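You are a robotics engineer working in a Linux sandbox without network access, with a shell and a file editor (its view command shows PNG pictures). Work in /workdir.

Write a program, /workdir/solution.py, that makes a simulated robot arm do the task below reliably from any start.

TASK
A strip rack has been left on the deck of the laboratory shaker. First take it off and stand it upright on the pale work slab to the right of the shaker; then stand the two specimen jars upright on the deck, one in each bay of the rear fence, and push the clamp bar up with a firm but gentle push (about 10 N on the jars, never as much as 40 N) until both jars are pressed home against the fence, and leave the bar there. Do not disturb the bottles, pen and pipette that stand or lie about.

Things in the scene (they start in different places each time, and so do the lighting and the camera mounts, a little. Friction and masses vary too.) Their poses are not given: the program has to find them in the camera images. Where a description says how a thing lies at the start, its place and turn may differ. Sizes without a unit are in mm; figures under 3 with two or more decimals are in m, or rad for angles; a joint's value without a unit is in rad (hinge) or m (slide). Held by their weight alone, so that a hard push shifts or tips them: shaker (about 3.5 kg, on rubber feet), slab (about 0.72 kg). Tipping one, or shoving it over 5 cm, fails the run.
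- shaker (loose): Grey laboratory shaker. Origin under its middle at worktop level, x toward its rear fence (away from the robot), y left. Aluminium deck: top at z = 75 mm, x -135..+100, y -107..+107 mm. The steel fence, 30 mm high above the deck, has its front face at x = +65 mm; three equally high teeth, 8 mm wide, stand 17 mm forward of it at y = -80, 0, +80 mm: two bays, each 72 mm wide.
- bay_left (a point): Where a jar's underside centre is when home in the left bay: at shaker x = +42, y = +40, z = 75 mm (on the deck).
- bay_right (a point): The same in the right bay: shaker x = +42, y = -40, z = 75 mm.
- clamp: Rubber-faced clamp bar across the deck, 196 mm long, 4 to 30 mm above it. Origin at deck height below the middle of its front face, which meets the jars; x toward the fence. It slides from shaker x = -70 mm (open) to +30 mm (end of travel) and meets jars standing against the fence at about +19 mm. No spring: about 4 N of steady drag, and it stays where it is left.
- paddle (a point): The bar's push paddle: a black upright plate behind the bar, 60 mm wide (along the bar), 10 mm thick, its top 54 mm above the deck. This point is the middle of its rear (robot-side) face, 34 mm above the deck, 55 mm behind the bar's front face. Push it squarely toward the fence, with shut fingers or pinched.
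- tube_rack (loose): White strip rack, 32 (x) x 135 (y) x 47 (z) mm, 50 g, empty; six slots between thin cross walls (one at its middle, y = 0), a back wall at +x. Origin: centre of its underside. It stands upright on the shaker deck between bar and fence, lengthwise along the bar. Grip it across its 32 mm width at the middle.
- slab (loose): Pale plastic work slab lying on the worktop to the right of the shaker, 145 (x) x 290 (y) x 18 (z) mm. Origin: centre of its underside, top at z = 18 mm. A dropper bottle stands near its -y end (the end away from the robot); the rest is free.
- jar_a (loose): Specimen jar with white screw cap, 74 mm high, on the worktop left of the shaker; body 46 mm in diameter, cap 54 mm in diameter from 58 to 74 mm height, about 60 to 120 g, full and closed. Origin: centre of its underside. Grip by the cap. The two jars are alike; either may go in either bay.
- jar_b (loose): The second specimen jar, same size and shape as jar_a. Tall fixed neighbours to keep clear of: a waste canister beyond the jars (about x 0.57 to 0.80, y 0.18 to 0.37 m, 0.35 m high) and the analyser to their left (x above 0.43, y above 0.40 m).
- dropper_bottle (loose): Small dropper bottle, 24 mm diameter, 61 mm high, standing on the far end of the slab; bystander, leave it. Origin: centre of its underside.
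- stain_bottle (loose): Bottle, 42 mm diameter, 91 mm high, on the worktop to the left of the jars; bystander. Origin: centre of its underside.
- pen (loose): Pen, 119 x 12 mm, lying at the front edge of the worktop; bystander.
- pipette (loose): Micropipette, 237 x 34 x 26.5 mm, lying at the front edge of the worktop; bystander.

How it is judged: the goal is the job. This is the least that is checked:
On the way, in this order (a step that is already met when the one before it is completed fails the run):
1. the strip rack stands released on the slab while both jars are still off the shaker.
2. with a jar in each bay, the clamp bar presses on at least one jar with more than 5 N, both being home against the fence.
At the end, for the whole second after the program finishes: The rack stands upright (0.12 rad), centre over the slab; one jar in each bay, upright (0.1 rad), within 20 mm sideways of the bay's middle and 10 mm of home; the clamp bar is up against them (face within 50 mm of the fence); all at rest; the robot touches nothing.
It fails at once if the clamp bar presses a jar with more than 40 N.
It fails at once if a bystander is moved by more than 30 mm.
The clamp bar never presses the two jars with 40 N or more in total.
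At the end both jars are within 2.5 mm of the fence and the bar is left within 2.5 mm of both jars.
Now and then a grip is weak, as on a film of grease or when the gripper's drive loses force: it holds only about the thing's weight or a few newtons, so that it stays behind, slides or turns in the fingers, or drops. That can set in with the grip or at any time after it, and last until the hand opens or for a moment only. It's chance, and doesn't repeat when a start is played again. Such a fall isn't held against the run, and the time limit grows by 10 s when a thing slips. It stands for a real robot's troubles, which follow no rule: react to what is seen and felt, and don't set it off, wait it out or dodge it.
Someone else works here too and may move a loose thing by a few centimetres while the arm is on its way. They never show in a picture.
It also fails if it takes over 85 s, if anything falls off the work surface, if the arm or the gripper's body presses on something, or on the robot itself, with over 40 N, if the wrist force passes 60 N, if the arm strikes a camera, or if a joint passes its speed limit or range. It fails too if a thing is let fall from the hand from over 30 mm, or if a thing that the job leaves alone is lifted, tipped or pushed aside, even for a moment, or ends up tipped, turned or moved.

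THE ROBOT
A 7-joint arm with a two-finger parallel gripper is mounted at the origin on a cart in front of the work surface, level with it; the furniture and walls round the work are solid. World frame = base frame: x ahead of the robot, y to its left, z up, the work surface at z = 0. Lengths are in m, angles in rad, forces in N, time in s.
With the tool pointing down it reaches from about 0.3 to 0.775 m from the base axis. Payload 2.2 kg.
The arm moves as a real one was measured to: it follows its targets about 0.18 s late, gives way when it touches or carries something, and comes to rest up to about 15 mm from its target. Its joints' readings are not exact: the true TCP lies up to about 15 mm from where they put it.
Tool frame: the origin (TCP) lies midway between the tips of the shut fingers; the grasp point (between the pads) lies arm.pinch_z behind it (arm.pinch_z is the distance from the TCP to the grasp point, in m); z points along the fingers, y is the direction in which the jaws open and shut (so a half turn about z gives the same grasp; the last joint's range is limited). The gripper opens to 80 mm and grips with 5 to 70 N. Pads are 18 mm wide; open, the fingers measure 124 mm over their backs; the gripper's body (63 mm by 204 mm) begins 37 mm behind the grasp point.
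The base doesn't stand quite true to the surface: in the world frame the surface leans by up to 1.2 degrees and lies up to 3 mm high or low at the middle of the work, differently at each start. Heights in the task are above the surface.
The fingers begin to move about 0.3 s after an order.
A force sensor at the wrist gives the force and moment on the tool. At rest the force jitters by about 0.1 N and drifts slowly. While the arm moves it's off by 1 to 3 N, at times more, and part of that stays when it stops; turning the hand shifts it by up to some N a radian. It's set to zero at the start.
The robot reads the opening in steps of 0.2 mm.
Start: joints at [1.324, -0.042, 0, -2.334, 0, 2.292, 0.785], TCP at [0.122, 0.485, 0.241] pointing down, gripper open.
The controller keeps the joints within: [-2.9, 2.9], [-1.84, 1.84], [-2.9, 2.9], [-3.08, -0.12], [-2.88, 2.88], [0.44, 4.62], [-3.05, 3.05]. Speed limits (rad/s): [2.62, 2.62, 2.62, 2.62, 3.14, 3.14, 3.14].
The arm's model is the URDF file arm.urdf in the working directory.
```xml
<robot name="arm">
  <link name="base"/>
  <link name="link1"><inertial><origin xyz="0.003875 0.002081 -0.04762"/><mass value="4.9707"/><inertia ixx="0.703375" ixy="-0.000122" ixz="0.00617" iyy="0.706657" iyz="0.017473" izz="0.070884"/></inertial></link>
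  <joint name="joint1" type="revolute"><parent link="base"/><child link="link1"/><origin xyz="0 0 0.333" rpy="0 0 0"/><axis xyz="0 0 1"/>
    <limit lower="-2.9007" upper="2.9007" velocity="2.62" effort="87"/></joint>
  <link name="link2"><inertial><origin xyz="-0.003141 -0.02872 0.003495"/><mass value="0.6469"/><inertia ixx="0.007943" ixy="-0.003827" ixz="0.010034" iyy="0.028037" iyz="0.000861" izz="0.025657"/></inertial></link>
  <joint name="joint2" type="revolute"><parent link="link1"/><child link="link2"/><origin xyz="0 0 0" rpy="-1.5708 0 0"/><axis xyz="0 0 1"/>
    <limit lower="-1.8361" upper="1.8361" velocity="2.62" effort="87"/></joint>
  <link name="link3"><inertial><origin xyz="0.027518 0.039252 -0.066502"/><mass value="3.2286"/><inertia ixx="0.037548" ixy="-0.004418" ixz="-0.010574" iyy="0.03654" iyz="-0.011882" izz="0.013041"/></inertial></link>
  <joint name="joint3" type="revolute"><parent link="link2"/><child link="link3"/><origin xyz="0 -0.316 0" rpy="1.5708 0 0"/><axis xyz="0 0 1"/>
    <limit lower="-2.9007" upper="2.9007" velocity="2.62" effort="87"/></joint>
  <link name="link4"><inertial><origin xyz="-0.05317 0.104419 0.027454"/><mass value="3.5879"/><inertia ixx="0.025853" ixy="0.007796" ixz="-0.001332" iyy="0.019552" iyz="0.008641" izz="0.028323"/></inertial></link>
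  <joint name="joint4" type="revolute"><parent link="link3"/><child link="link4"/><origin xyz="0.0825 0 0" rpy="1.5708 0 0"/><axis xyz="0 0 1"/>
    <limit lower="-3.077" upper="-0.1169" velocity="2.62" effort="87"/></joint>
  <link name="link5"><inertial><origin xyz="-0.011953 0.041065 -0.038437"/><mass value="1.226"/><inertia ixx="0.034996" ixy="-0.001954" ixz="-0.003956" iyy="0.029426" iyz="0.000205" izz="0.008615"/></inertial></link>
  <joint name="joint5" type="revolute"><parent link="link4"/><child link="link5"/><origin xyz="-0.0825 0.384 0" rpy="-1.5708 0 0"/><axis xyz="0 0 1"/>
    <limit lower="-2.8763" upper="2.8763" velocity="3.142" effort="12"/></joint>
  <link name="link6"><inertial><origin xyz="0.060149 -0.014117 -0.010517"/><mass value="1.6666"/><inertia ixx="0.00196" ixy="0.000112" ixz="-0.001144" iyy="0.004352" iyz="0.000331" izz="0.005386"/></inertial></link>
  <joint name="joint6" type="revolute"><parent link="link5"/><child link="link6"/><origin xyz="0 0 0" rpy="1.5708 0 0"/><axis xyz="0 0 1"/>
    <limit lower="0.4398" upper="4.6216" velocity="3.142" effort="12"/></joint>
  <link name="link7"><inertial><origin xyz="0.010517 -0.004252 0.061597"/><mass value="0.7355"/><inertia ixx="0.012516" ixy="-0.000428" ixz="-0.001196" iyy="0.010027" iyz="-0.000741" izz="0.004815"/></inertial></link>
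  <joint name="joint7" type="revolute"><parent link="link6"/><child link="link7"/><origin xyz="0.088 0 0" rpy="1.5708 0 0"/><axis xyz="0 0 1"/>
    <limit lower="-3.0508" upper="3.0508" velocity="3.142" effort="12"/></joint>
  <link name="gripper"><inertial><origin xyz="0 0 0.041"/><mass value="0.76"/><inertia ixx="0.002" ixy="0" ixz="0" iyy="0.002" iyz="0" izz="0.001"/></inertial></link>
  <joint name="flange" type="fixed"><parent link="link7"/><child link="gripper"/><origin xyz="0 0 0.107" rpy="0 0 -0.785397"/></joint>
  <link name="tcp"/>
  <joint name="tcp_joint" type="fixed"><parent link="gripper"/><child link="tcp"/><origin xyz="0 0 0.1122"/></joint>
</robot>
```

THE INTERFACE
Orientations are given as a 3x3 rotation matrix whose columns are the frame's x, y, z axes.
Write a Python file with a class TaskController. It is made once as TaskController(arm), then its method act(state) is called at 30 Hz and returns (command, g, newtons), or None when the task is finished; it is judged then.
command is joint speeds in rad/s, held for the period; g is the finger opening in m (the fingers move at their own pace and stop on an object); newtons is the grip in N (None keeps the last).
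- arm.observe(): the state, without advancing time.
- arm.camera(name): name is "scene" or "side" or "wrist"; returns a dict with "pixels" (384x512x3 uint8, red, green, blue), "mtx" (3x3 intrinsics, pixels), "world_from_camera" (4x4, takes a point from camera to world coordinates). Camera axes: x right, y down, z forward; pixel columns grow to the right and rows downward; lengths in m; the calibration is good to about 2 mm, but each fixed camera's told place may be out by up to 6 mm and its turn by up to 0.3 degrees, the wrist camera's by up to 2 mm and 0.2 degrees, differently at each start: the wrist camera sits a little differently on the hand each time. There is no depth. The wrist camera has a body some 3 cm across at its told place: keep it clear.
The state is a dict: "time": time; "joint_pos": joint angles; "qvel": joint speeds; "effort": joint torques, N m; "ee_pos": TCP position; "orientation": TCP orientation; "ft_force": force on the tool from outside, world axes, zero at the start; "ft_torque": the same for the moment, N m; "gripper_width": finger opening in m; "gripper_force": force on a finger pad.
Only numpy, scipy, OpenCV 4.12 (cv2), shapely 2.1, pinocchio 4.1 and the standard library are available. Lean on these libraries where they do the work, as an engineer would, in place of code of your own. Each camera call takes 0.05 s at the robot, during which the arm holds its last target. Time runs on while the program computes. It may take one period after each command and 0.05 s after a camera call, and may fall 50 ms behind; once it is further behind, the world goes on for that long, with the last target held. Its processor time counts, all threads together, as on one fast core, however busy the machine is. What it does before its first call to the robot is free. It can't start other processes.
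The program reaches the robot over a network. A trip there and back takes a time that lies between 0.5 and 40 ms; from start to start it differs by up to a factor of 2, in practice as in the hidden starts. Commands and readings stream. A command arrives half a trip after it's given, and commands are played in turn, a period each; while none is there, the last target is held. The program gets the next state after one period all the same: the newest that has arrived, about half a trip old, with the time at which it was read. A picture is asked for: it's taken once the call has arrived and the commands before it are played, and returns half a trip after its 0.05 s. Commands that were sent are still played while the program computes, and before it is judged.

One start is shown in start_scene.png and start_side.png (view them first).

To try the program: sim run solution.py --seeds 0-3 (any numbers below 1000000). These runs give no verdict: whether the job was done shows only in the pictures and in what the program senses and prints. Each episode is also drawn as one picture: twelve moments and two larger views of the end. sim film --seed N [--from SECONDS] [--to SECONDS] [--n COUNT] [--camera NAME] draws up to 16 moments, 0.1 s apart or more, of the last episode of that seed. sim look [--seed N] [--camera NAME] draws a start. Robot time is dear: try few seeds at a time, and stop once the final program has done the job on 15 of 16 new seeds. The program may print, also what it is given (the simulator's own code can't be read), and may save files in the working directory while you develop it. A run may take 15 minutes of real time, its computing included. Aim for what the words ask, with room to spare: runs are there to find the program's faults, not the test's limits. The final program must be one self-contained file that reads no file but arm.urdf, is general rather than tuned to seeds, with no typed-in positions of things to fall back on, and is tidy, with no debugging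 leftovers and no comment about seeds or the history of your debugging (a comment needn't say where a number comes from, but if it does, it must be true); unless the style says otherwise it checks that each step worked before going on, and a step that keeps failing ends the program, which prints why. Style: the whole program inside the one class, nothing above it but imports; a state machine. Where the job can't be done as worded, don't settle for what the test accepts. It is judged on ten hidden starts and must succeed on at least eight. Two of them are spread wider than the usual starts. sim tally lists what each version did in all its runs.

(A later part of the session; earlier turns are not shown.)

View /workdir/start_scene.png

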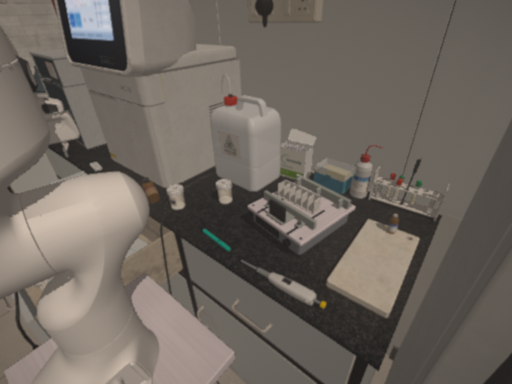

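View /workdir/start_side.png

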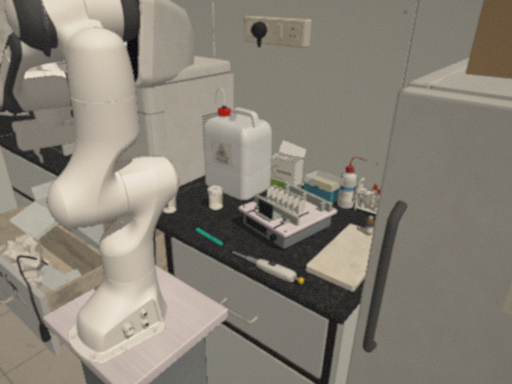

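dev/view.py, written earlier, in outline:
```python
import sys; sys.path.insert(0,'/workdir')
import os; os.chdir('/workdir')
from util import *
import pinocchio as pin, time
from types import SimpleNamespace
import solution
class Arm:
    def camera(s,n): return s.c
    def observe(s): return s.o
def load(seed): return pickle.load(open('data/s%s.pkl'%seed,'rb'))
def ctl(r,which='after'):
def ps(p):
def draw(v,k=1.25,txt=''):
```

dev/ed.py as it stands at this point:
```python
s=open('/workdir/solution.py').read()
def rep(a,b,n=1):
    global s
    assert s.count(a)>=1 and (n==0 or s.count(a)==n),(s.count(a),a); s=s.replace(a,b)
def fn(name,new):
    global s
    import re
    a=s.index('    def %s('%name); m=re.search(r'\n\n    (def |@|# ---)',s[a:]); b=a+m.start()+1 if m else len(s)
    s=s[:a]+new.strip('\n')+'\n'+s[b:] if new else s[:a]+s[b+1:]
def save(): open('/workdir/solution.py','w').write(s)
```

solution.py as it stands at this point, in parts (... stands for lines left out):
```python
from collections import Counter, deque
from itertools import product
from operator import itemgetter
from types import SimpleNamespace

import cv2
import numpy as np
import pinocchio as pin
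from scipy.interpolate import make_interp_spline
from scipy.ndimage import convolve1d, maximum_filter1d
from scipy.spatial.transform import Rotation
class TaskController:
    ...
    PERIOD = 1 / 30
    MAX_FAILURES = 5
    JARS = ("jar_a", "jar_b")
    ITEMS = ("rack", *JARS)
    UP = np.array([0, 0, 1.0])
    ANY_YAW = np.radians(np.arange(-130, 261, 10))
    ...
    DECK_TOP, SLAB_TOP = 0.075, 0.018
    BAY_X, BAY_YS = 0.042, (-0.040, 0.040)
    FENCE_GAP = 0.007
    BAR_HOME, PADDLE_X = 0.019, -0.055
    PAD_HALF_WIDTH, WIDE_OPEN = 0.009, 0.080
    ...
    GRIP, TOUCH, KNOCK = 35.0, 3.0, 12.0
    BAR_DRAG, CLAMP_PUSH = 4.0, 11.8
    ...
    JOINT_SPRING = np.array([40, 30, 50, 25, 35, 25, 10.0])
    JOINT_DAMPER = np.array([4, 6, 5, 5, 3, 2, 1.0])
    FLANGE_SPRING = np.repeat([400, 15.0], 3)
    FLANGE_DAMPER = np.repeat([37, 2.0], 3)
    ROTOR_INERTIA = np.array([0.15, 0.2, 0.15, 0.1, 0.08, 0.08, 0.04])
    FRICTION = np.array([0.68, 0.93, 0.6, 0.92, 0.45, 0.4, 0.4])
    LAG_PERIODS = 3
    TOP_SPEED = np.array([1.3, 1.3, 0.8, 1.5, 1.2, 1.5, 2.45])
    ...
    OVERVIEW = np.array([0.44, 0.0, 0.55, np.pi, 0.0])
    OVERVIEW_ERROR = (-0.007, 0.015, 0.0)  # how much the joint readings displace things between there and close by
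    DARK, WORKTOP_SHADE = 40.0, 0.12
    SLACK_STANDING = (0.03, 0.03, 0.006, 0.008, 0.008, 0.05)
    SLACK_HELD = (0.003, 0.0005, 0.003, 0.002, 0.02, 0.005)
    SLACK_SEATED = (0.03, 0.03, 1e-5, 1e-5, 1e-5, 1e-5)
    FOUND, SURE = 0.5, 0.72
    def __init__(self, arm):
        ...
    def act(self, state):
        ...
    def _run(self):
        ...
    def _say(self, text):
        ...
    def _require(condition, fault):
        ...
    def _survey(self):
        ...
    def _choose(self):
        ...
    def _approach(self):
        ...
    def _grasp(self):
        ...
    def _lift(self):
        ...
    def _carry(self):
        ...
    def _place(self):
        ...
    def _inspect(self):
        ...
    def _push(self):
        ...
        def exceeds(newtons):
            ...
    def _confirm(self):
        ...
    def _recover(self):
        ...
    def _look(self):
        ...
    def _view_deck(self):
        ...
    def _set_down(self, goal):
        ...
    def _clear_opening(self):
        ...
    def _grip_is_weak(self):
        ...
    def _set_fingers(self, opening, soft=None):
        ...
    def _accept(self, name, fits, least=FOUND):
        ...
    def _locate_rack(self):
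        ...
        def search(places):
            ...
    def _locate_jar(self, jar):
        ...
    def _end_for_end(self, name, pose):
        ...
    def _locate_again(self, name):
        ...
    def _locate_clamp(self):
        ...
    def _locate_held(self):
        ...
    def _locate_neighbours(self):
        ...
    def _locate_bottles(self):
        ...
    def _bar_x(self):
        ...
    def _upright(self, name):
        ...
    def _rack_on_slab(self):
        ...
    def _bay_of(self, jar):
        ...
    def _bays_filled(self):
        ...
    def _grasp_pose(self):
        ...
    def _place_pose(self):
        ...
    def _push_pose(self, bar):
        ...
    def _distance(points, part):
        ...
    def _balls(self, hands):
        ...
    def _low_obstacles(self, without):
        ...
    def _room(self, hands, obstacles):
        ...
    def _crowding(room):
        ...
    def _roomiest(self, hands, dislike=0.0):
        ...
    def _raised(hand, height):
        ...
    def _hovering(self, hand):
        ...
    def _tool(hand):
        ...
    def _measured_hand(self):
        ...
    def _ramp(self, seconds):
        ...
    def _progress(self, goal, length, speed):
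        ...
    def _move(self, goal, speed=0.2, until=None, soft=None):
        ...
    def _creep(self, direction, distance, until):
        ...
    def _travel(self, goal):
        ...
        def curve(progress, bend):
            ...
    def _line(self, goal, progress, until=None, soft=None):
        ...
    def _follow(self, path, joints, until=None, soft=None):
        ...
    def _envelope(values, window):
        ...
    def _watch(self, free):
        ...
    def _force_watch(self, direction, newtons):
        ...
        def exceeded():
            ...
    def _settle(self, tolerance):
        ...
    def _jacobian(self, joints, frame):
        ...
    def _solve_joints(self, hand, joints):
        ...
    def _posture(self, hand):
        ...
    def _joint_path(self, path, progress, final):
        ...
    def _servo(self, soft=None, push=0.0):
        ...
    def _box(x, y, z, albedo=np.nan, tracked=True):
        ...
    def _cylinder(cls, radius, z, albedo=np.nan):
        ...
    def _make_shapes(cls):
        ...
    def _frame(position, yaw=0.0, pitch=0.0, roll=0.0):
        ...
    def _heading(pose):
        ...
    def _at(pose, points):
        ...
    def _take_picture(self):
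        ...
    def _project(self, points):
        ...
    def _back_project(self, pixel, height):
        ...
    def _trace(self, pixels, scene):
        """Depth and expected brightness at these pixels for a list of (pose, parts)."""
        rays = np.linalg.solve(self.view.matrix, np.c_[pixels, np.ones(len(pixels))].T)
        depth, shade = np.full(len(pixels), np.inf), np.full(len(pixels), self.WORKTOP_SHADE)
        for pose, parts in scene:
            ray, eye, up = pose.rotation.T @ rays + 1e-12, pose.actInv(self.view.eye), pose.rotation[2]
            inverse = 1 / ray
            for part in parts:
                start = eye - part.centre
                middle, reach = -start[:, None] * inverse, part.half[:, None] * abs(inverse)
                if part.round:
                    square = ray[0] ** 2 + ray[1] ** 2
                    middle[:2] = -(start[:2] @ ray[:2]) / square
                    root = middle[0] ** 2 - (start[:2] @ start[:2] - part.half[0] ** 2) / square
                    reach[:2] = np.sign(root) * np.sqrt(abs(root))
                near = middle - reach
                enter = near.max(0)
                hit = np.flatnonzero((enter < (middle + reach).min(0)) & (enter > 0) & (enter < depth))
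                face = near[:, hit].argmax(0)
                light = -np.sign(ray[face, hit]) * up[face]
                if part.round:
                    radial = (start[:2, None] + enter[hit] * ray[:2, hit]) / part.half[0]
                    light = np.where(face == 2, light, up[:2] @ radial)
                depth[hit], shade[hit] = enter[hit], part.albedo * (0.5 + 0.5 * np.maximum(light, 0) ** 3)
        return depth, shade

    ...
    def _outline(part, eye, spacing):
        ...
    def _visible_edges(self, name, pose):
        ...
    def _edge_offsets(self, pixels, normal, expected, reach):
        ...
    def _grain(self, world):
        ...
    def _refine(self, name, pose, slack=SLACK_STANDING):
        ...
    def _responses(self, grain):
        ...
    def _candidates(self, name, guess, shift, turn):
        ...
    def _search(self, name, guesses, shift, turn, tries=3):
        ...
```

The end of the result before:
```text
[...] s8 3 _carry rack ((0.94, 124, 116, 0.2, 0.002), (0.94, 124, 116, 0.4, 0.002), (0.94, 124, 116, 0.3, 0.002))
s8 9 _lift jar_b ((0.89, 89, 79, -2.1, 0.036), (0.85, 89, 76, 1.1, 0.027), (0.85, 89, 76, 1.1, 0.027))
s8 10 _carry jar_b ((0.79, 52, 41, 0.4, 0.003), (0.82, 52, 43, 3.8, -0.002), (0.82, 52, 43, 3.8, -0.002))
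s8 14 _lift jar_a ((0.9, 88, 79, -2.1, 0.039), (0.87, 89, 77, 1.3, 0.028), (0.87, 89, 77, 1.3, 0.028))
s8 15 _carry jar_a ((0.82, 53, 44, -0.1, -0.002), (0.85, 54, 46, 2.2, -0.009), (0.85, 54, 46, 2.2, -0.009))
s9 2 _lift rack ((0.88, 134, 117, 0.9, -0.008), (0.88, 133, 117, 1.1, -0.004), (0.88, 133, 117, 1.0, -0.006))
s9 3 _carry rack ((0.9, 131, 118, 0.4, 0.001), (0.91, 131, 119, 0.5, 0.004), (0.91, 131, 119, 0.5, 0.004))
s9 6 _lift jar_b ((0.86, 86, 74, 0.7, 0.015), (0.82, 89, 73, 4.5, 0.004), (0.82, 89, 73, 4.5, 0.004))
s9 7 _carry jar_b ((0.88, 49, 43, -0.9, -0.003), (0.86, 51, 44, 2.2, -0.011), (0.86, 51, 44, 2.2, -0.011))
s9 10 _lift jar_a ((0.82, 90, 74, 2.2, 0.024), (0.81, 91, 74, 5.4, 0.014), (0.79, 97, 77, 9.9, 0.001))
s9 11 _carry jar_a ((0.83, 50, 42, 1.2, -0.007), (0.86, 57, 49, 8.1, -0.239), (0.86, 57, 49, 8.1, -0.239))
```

```bash
cd /workdir/dev && export OMP_NUM_THREADS=1 && cp ../solution.py sol_before_111.py && cat > t9.py <<'EOF'
from view import *
import glob,collections
D={f[6:-4]:pickle.load(open(f,'rb')) for f in sorted(glob.glob('data/s[0-9]*.pkl'))}
# landing height: item underside vs support top at release
out=[]
for s,(L,S,M) in D.items():
    for i,r in enumerate(S):
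        if r['where']=='_carry':
            v=ctl(r); n=r['item']; off=v.view.hand.actInv(v.poses[n]); t=r['o']['time']
            st=next((l[0] for l in L if l[0]['time']>t and not l[4]),None)
            if st is None: continue
            p=(pin.SE3(np.array(st['orientation']),np.array(st['ee_pos']))*off).translation
            z=v.poses['slab'].actInv(p)[2]-.018 if n=='rack' else v.poses['shaker'].actInv(p)[2]-.075
            out.append('%s%s:%.1f'%(s,n[0],1000*z))
print(' '.join(out))
for ba,ca in ((1.8,.9),(2.75,.95)):
    R=collections.defaultdict(list)
    for s,(L,S,M) in D.items():
        for i,r in enumerate(S):
            n=r['item']; w=r['where']
            if w=='_survey' and i or n=='rack': continue
            v=ctl(r); v.shapes['jar_a'][0].albedo=ba; v.shapes['jar_a'][1].albedo=ca
            if w in('_lift','_carry'):
                h=v.view.hand; b=pin.SE3(r['held']); sc=v._refine(n,h*b,v.SLACK_HELD)[0]; R[w].append(sc)
                R[w+' margin'].append(sc-max(v._refine(n,h*v._frame((0,0,sl),pitch=tu)*b,v.SLACK_HELD)[0] for sl in(0,.007,.014) for tu in(-.25,.25)))
            elif w=='_survey':
                v.poses={k:v._frame(-np.array(v.OVERVIEW_ERROR))*p for k,p in v.poses.items()}
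                for j in v.JARS: R[w].append(v._search(j,[v.poses[j]],.03,0)[0])
            elif s!='111':
                for j in ([n] if n in v.JARS else v.JARS): R[w].append(v._refine(j,v.poses[j])[0])
    print(ba,ca)
    for w,x in R.items(): print('  ',w,len(x),np.sort(x)[:5].round(2),np.percentile(x,[25,50]).round(2))
EOF
python3 t9.py
```

```text
1r:-0.5 1j:3.0 1j:2.7 10r:-2.2 10j:2.3 10j:1.6 11r:-23.7 11j:-2.2 11j:-4.5 111r:-2.7 111j:18.2 12r:-4.7 12j:-0.4 12j:-2.4 13r:-3.2 13j:-1.2 13j:2.1 14r:-5.5 14j:-1.4 14j:-0.4 15r:-2.4 15j:2.8 15j:3.2 16r:-3.5 16j:-0.4 16j:0.4 2r:-1.0 2j:-0.2 2j:1.0 20r:-6.2 20j:2.3 20j:3.7 21r:-2.4 21j:-0.2 21j:-1.2 22r:-2.4 22j:-0.6 22j:-1.6 23r:-0.7 23j:1.0 23j:0.5 24r:-2.7 24j:0.7 24j:3.5 3r:-1.8 3j:-2.1 3j:1.3 38r:-5.7 38j:0.5 38j:-2.3 4r:-0.8 4j:2.2 4j:1.9 40r:-2.8 40j:1.9 40j:1.6 5r:-2.9 5j:0.2 5j:3.1 52r:-25.1 52j:0.2 52j:1.7 6r:0.0 6j:-0.4 6j:-0.5 7r:-0.0 7j:1.1 7j:-0.1 8r:0.5 8j:2.0 8j:1.8 9r:-2.7 9j:-0.5 9j:-7.2
1.8 0.9
   _survey 50 [0.69 0.71 0.72 0.74 0.75] [0.78 0.83]
   _approach 66 [0.51 0.58 0.62 0.71 0.71] [0.82 0.89]
   _lift 53 [0.69 0.72 0.72 0.74 0.74] [0.82 0.86]
   _lift margin 53 [0.14 0.14 0.15 0.17 0.19] [0.24 0.33]
   _carry 49 [0.44 0.68 0.69 0.69 0.69] [0.8  0.83]
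   _carry margin 49 [-0.16 -0.03 -0.03  0.01  0.03] [0.07 0.12]
   _place 48 [0.62 0.65 0.66 0.71 0.72] [0.78 0.84]
   _view_deck 120 [0.66 0.69 0.7  0.7  0.71] [0.78 0.83]
2.75 0.95
   _survey 50 [0.69 0.71 0.72 0.74 0.75] [0.78 0.83]
   _approach 66 [0.5  0.58 0.62 0.71 0.71] [0.82 0.89]
   _lift 53 [0.57 0.69 0.72 0.72 0.74] [0.81 0.86]
   _lift margin 53 [-0.09  0.14  0.15  0.17  0.22] [0.25 0.35]
   _carry 49 [0.5  0.56 0.63 0.69 0.72] [0.76 0.79]
   _carry margin 49 [-0.07 -0.04  0.01  0.02  0.06] [0.15 0.3 ]
   _place 48 [0.58 0.61 0.64 0.65 0.66] [0.73 0.79]
   _view_deck 120 [0.54 0.59 0.6  0.6  0.6 ] [0.68 0.72]
```

```bash
cd /workdir/dev && export OMP_NUM_THREADS=1 && python3 - <<'EOF'
from ed import *
rep('''                    light = np.where(face == 2, light, up[:2] @ radial)
''','''                    glow = 0.85 * np.linalg.norm(up[:2])  # a lying jar is bright right up to its outline
                    light = np.where(face == 2, light, np.maximum(up[:2] @ radial, glow))
''')
fn('_search','''    def _is_free(self, name, poses):
        """For each pose, whether it keeps an item's middle out of the other things."""
        middles = np.array([self._at(pose, (0, 0, 0.035)) for pose in poses]).reshape(-1, 3)
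        gaps = [self._distance(self._at(pose.inverse(), middles), part)
                for other, pose in self.poses.items() if other != name for part in self.shapes[other]]
        return np.min(gaps, 0) > 0.01

    def _search(self, name, guesses, shift, turn, tries=3):
        """Search round the guesses and refine the likeliest places. Returns the best (score, pose)."""
        coarse = [candidate for guess in guesses for candidate in self._candidates(name, guess, shift, turn)]
        if name in self.JARS:
            coarse = list(compress(coarse, self._is_free(name, [pose for _, pose in coarse])))
        coarse.sort(key=itemgetter(0), reverse=True)
        fits = [self._refine(name, pose) for score, pose in coarse[:tries] if score > 0.8 * coarse[0][0]]
        return max(fits, key=itemgetter(0), default=(0.0, None))
''')
rep('from itertools import product','from itertools import compress, product')
save()
EOF
cat > t10.py <<'EOF'
from view import *
I=[]
for s in sys.argv[1].split(','):
    L,S,M=load(s); last=None
    for i,r in enumerate(S):
        if i==0: continue
        v=ctl(r,'before'); v._travel=lambda *a:iter(()); v._look=lambda:iter(()); t=time.time(); F=[]
        o=v._refine
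        def rf(n,*a): 
            x=o(n,*a)
            if n in v.JARS: F.append(n[-1]+'%.2f'%x[0])
            return x
        v._refine=rf
        try:
            if r['where']=='_survey':
                last=None; list(v._survey()); last=dict(v.poses); v.poses={k:v._frame(-np.array(v.OVERVIEW_ERROR))*p for k,p in v.poses.items()}
            elif r['where']=='_approach' and last:
                v.poses=last; last=None; J=[j for j in v.JARS if not v._upright(j)]
                if not J: continue
                v.item=J[0]
                if v.poses[v.item].translation[2]>.07: v._locate_again('shaker')
                v._locate_again(v.item)
            else: continue
        except RuntimeError as e: print('   ',e)
        print(s,i,r['where'],'%.1fs'%(time.time()-t),' '.join(F),[ps(v.poses[j]) for j in v.JARS if j in v.poses and not v._upright(j)])
        I.append(draw(v,.95,txt='%s %d'%(s,i)))
sheet(I[:20],4)
EOF
python3 t10.py 111,22,21,24
```

View /workdir/pics/o.png

```text
111 9 _survey 0.5s a0.87 b0.42 b0.43 b0.28 b0.28 b0.38 b0.56 b0.38 ['[454.8  36.1 108.5] [84.5  0.  79.9]']
    jar_b is not to be seen (match 0.40)
111 10 _approach 0.3s b0.19 b0.40 b0.25 b0.39 b0.30 b0.25 ['[442.8  43.1  94. ] [85.2  1.8 80.7]']
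111 11 _survey 0.4s a0.87 b0.41 b0.43 b0.41 b0.17 b0.23 b0.37 b0.38 b0.55 b0.41 ['[454.1  36.2 110.2] [84.6 -0.  79.8]']
111 12 _approach 0.3s b0.18 b0.40 b0.55 b0.30 b0.29 b0.36 ['[459.7   9.3 102.1] [85.2  1.8 78.7]']
111 13 _survey 0.4s a0.88 b0.41 b0.43 b0.25 b0.41 b0.18 b0.38 b0.55 b0.39 ['[454.   35.9 110.7] [84.6 -0.  80.2]']
111 14 _survey 0.5s a0.88 b0.28 b0.36 b0.23 b0.27 b0.28 b0.47 b0.28 b0.59 b0.31 b0.35 b0.31 b0.25 b0.50 b0.32 b0.42 b0.31 b0.13 ['[547.7 -65.1 113.4] [ 86.6   1.1 172.8]']
    jar_b is not to be seen (match 0.43)
111 15 _approach 0.2s b0.25 b0.43 b0.31 b0.28 b0.28 b0.23 ['[549.1 -49.4 109.4] [ 86.5   1.1 173.7]']
111 16 _survey 0.4s a0.88 b0.44 b0.45 b0.43 b0.17 b0.26 b0.46 b0.37 b0.55 b0.35 ['[454.4  36.  109.6] [84.6 -0.  80.2]']
111 17 _survey 0.5s a0.88 b0.24 b0.26 b0.38 b0.27 b0.27 b0.46 b0.55 b0.28 b0.32 b0.30 b0.36 b0.21 b0.32 b0.52 b0.42 b0.48 b0.12 ['[547.2 -65.1 113.1] [ 86.6   1.1 172. ]']
    jar_b is not to be seen (match 0.42)
111 18 _approach 0.2s b0.26 b0.42 b0.26 b0.25 b0.30 b0.23 ['[548.5 -49.5 109.2] [ 86.5   1.1 173. ]']
111 19 _survey 0.4s a0.87 b0.42 b0.42 b0.41 b0.18 b0.32 b0.43 b0.40 b0.53 b0.40 ['[454.5  36.2 109.4] [84.6 -0.  80.1]']
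111 20 _approach 0.3s b0.22 b0.41 b0.25 b0.57 b0.29 b0.27 ['[459.3  11.   99.7] [85.2  1.8 80. ]']
    jar_b is not to be seen (match 0.46)
22 7 _survey 0.5s a0.87 b0.46 b0.29 b0.13 b0.29 b0.15 b0.25 b0.46 b0.27 b0.29 b0.25 b0.23 b0.27 b0.25 b0.25 b0.38 b0.21 []
21 7 _survey 0.4s a0.87 b0.32 b0.30 b0.29 b0.62 b0.48 b0.50 ['[382.6 107.9  22.8] [86.  -0.  73.1]']
21 8 _approach 0.0s b0.82 b0.83 b0.81 ['[375.6 126.8  29.3] [85.9 -0.  74.8]']
21 9 _survey 0.4s a0.87 b0.43 b0.24 b0.77 b0.60 b0.49 ['[362.7 108.7  22.3] [85.9 -0.  72.4]']
21 10 _approach 0.1s b0.75 b0.75 b0.76 b0.75 ['[353.3 120.5  30.8] [85.7 -0.  73. ]']
24 8 _survey 0.2s a0.90 a0.79 b0.79 []
```

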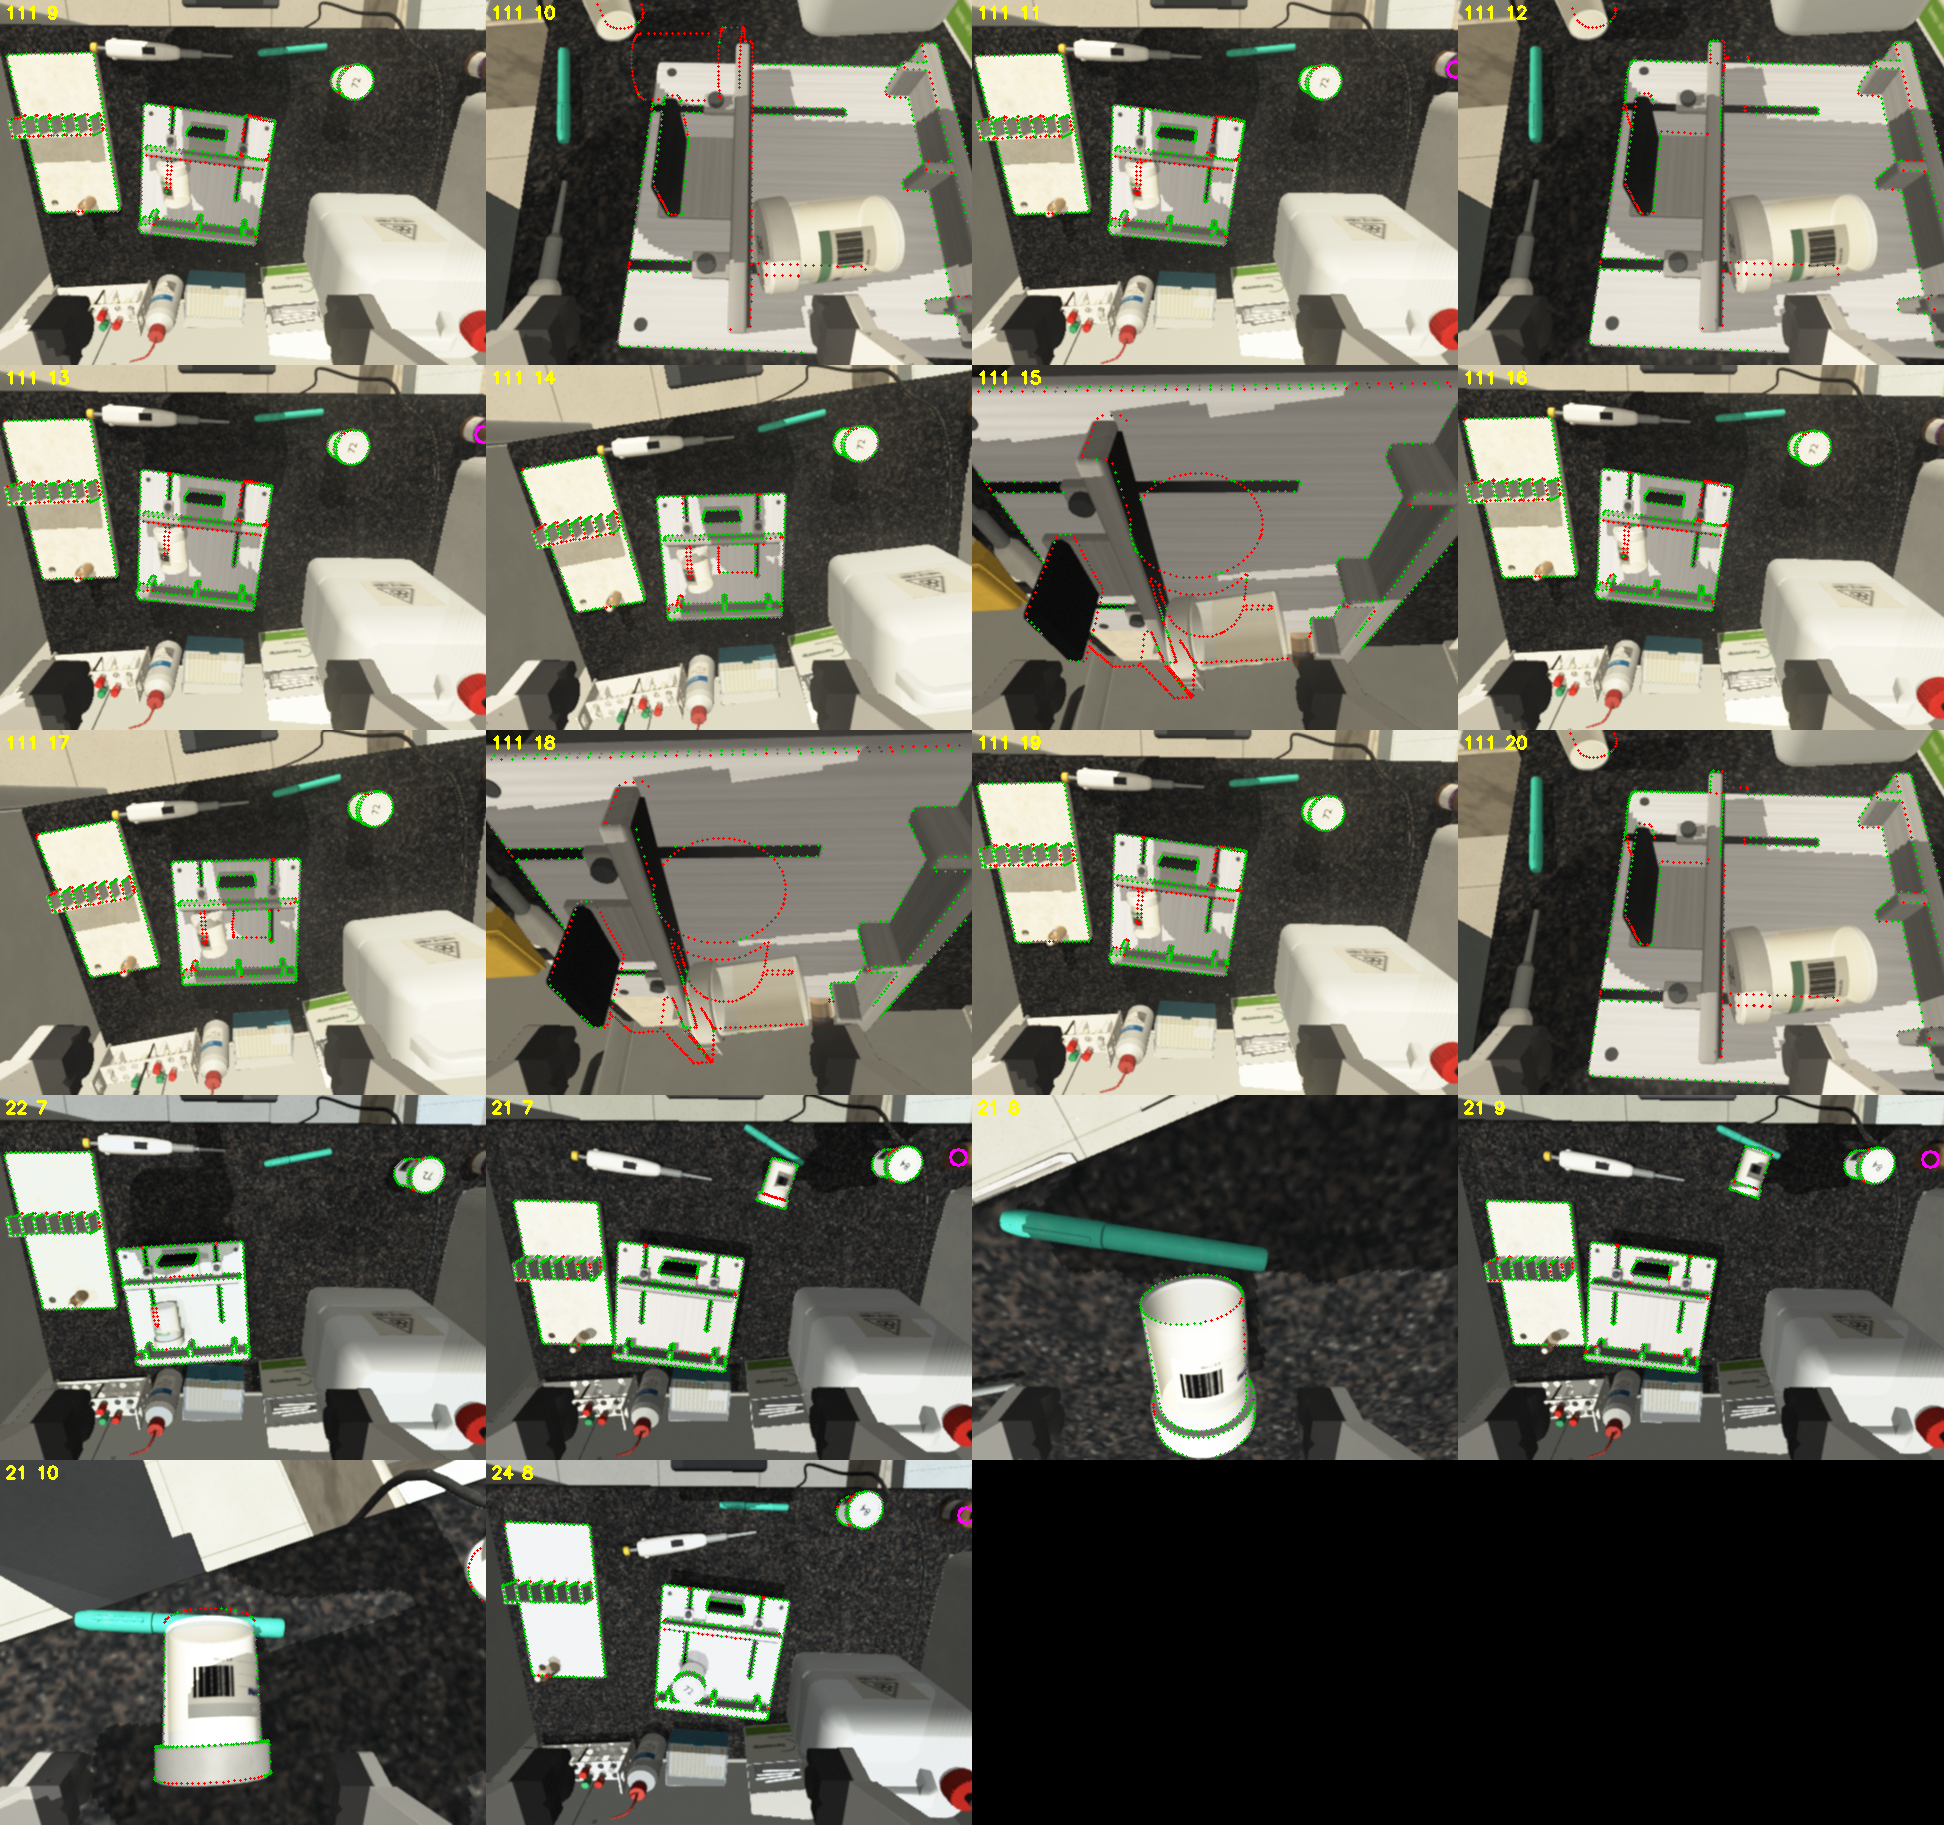

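```bash
cd /workdir/dev && export OMP_NUM_THREADS=1 && cat > t11.py <<'EOF'
from view import *
I=[]
for s,i in ((111,9),(111,10),(111,15),(111,7),(22,7),(22,8),(24,8),(9,11),(2,11),(12,13),(14,7),(5,11),(13,12),(3,12),(16,13),(40,13),(7,14),(10,16),(38,14),(6,13)):
    L,S,M=load(s); p=cv2.GaussianBlur(S[i]['c']['pixels'].astype(np.float32),(0,0),1.0)+10
    w=np.log((p[...,0]+p[...,1])/2/p[...,2]); v=ctl(S[i]); 
    g=np.stack(np.meshgrid(np.linspace(-.04,.05,20),np.linspace(-.09,.09,20),.075),-1).reshape(-1,3); px=v._project(v._at(v.poses['shaker'],g)).astype(int); px=px[(px>0).all(1)&(px<(512,384)).all(1)]
    m=np.median(w[px[:,1],px[:,0]]); im=cv2.cvtColor(np.clip(80+(w-m)*1200,0,255).astype(np.uint8),cv2.COLOR_GRAY2BGR); cv2.putText(im,f'{s} {i}',(5,20),0,.7,(0,255,255),2); I.append(cv2.resize(im,None,fx=.9,fy=.9))
sheet(I,4)
EOF
python3 t11.py
```

View /workdir/pics/o.png

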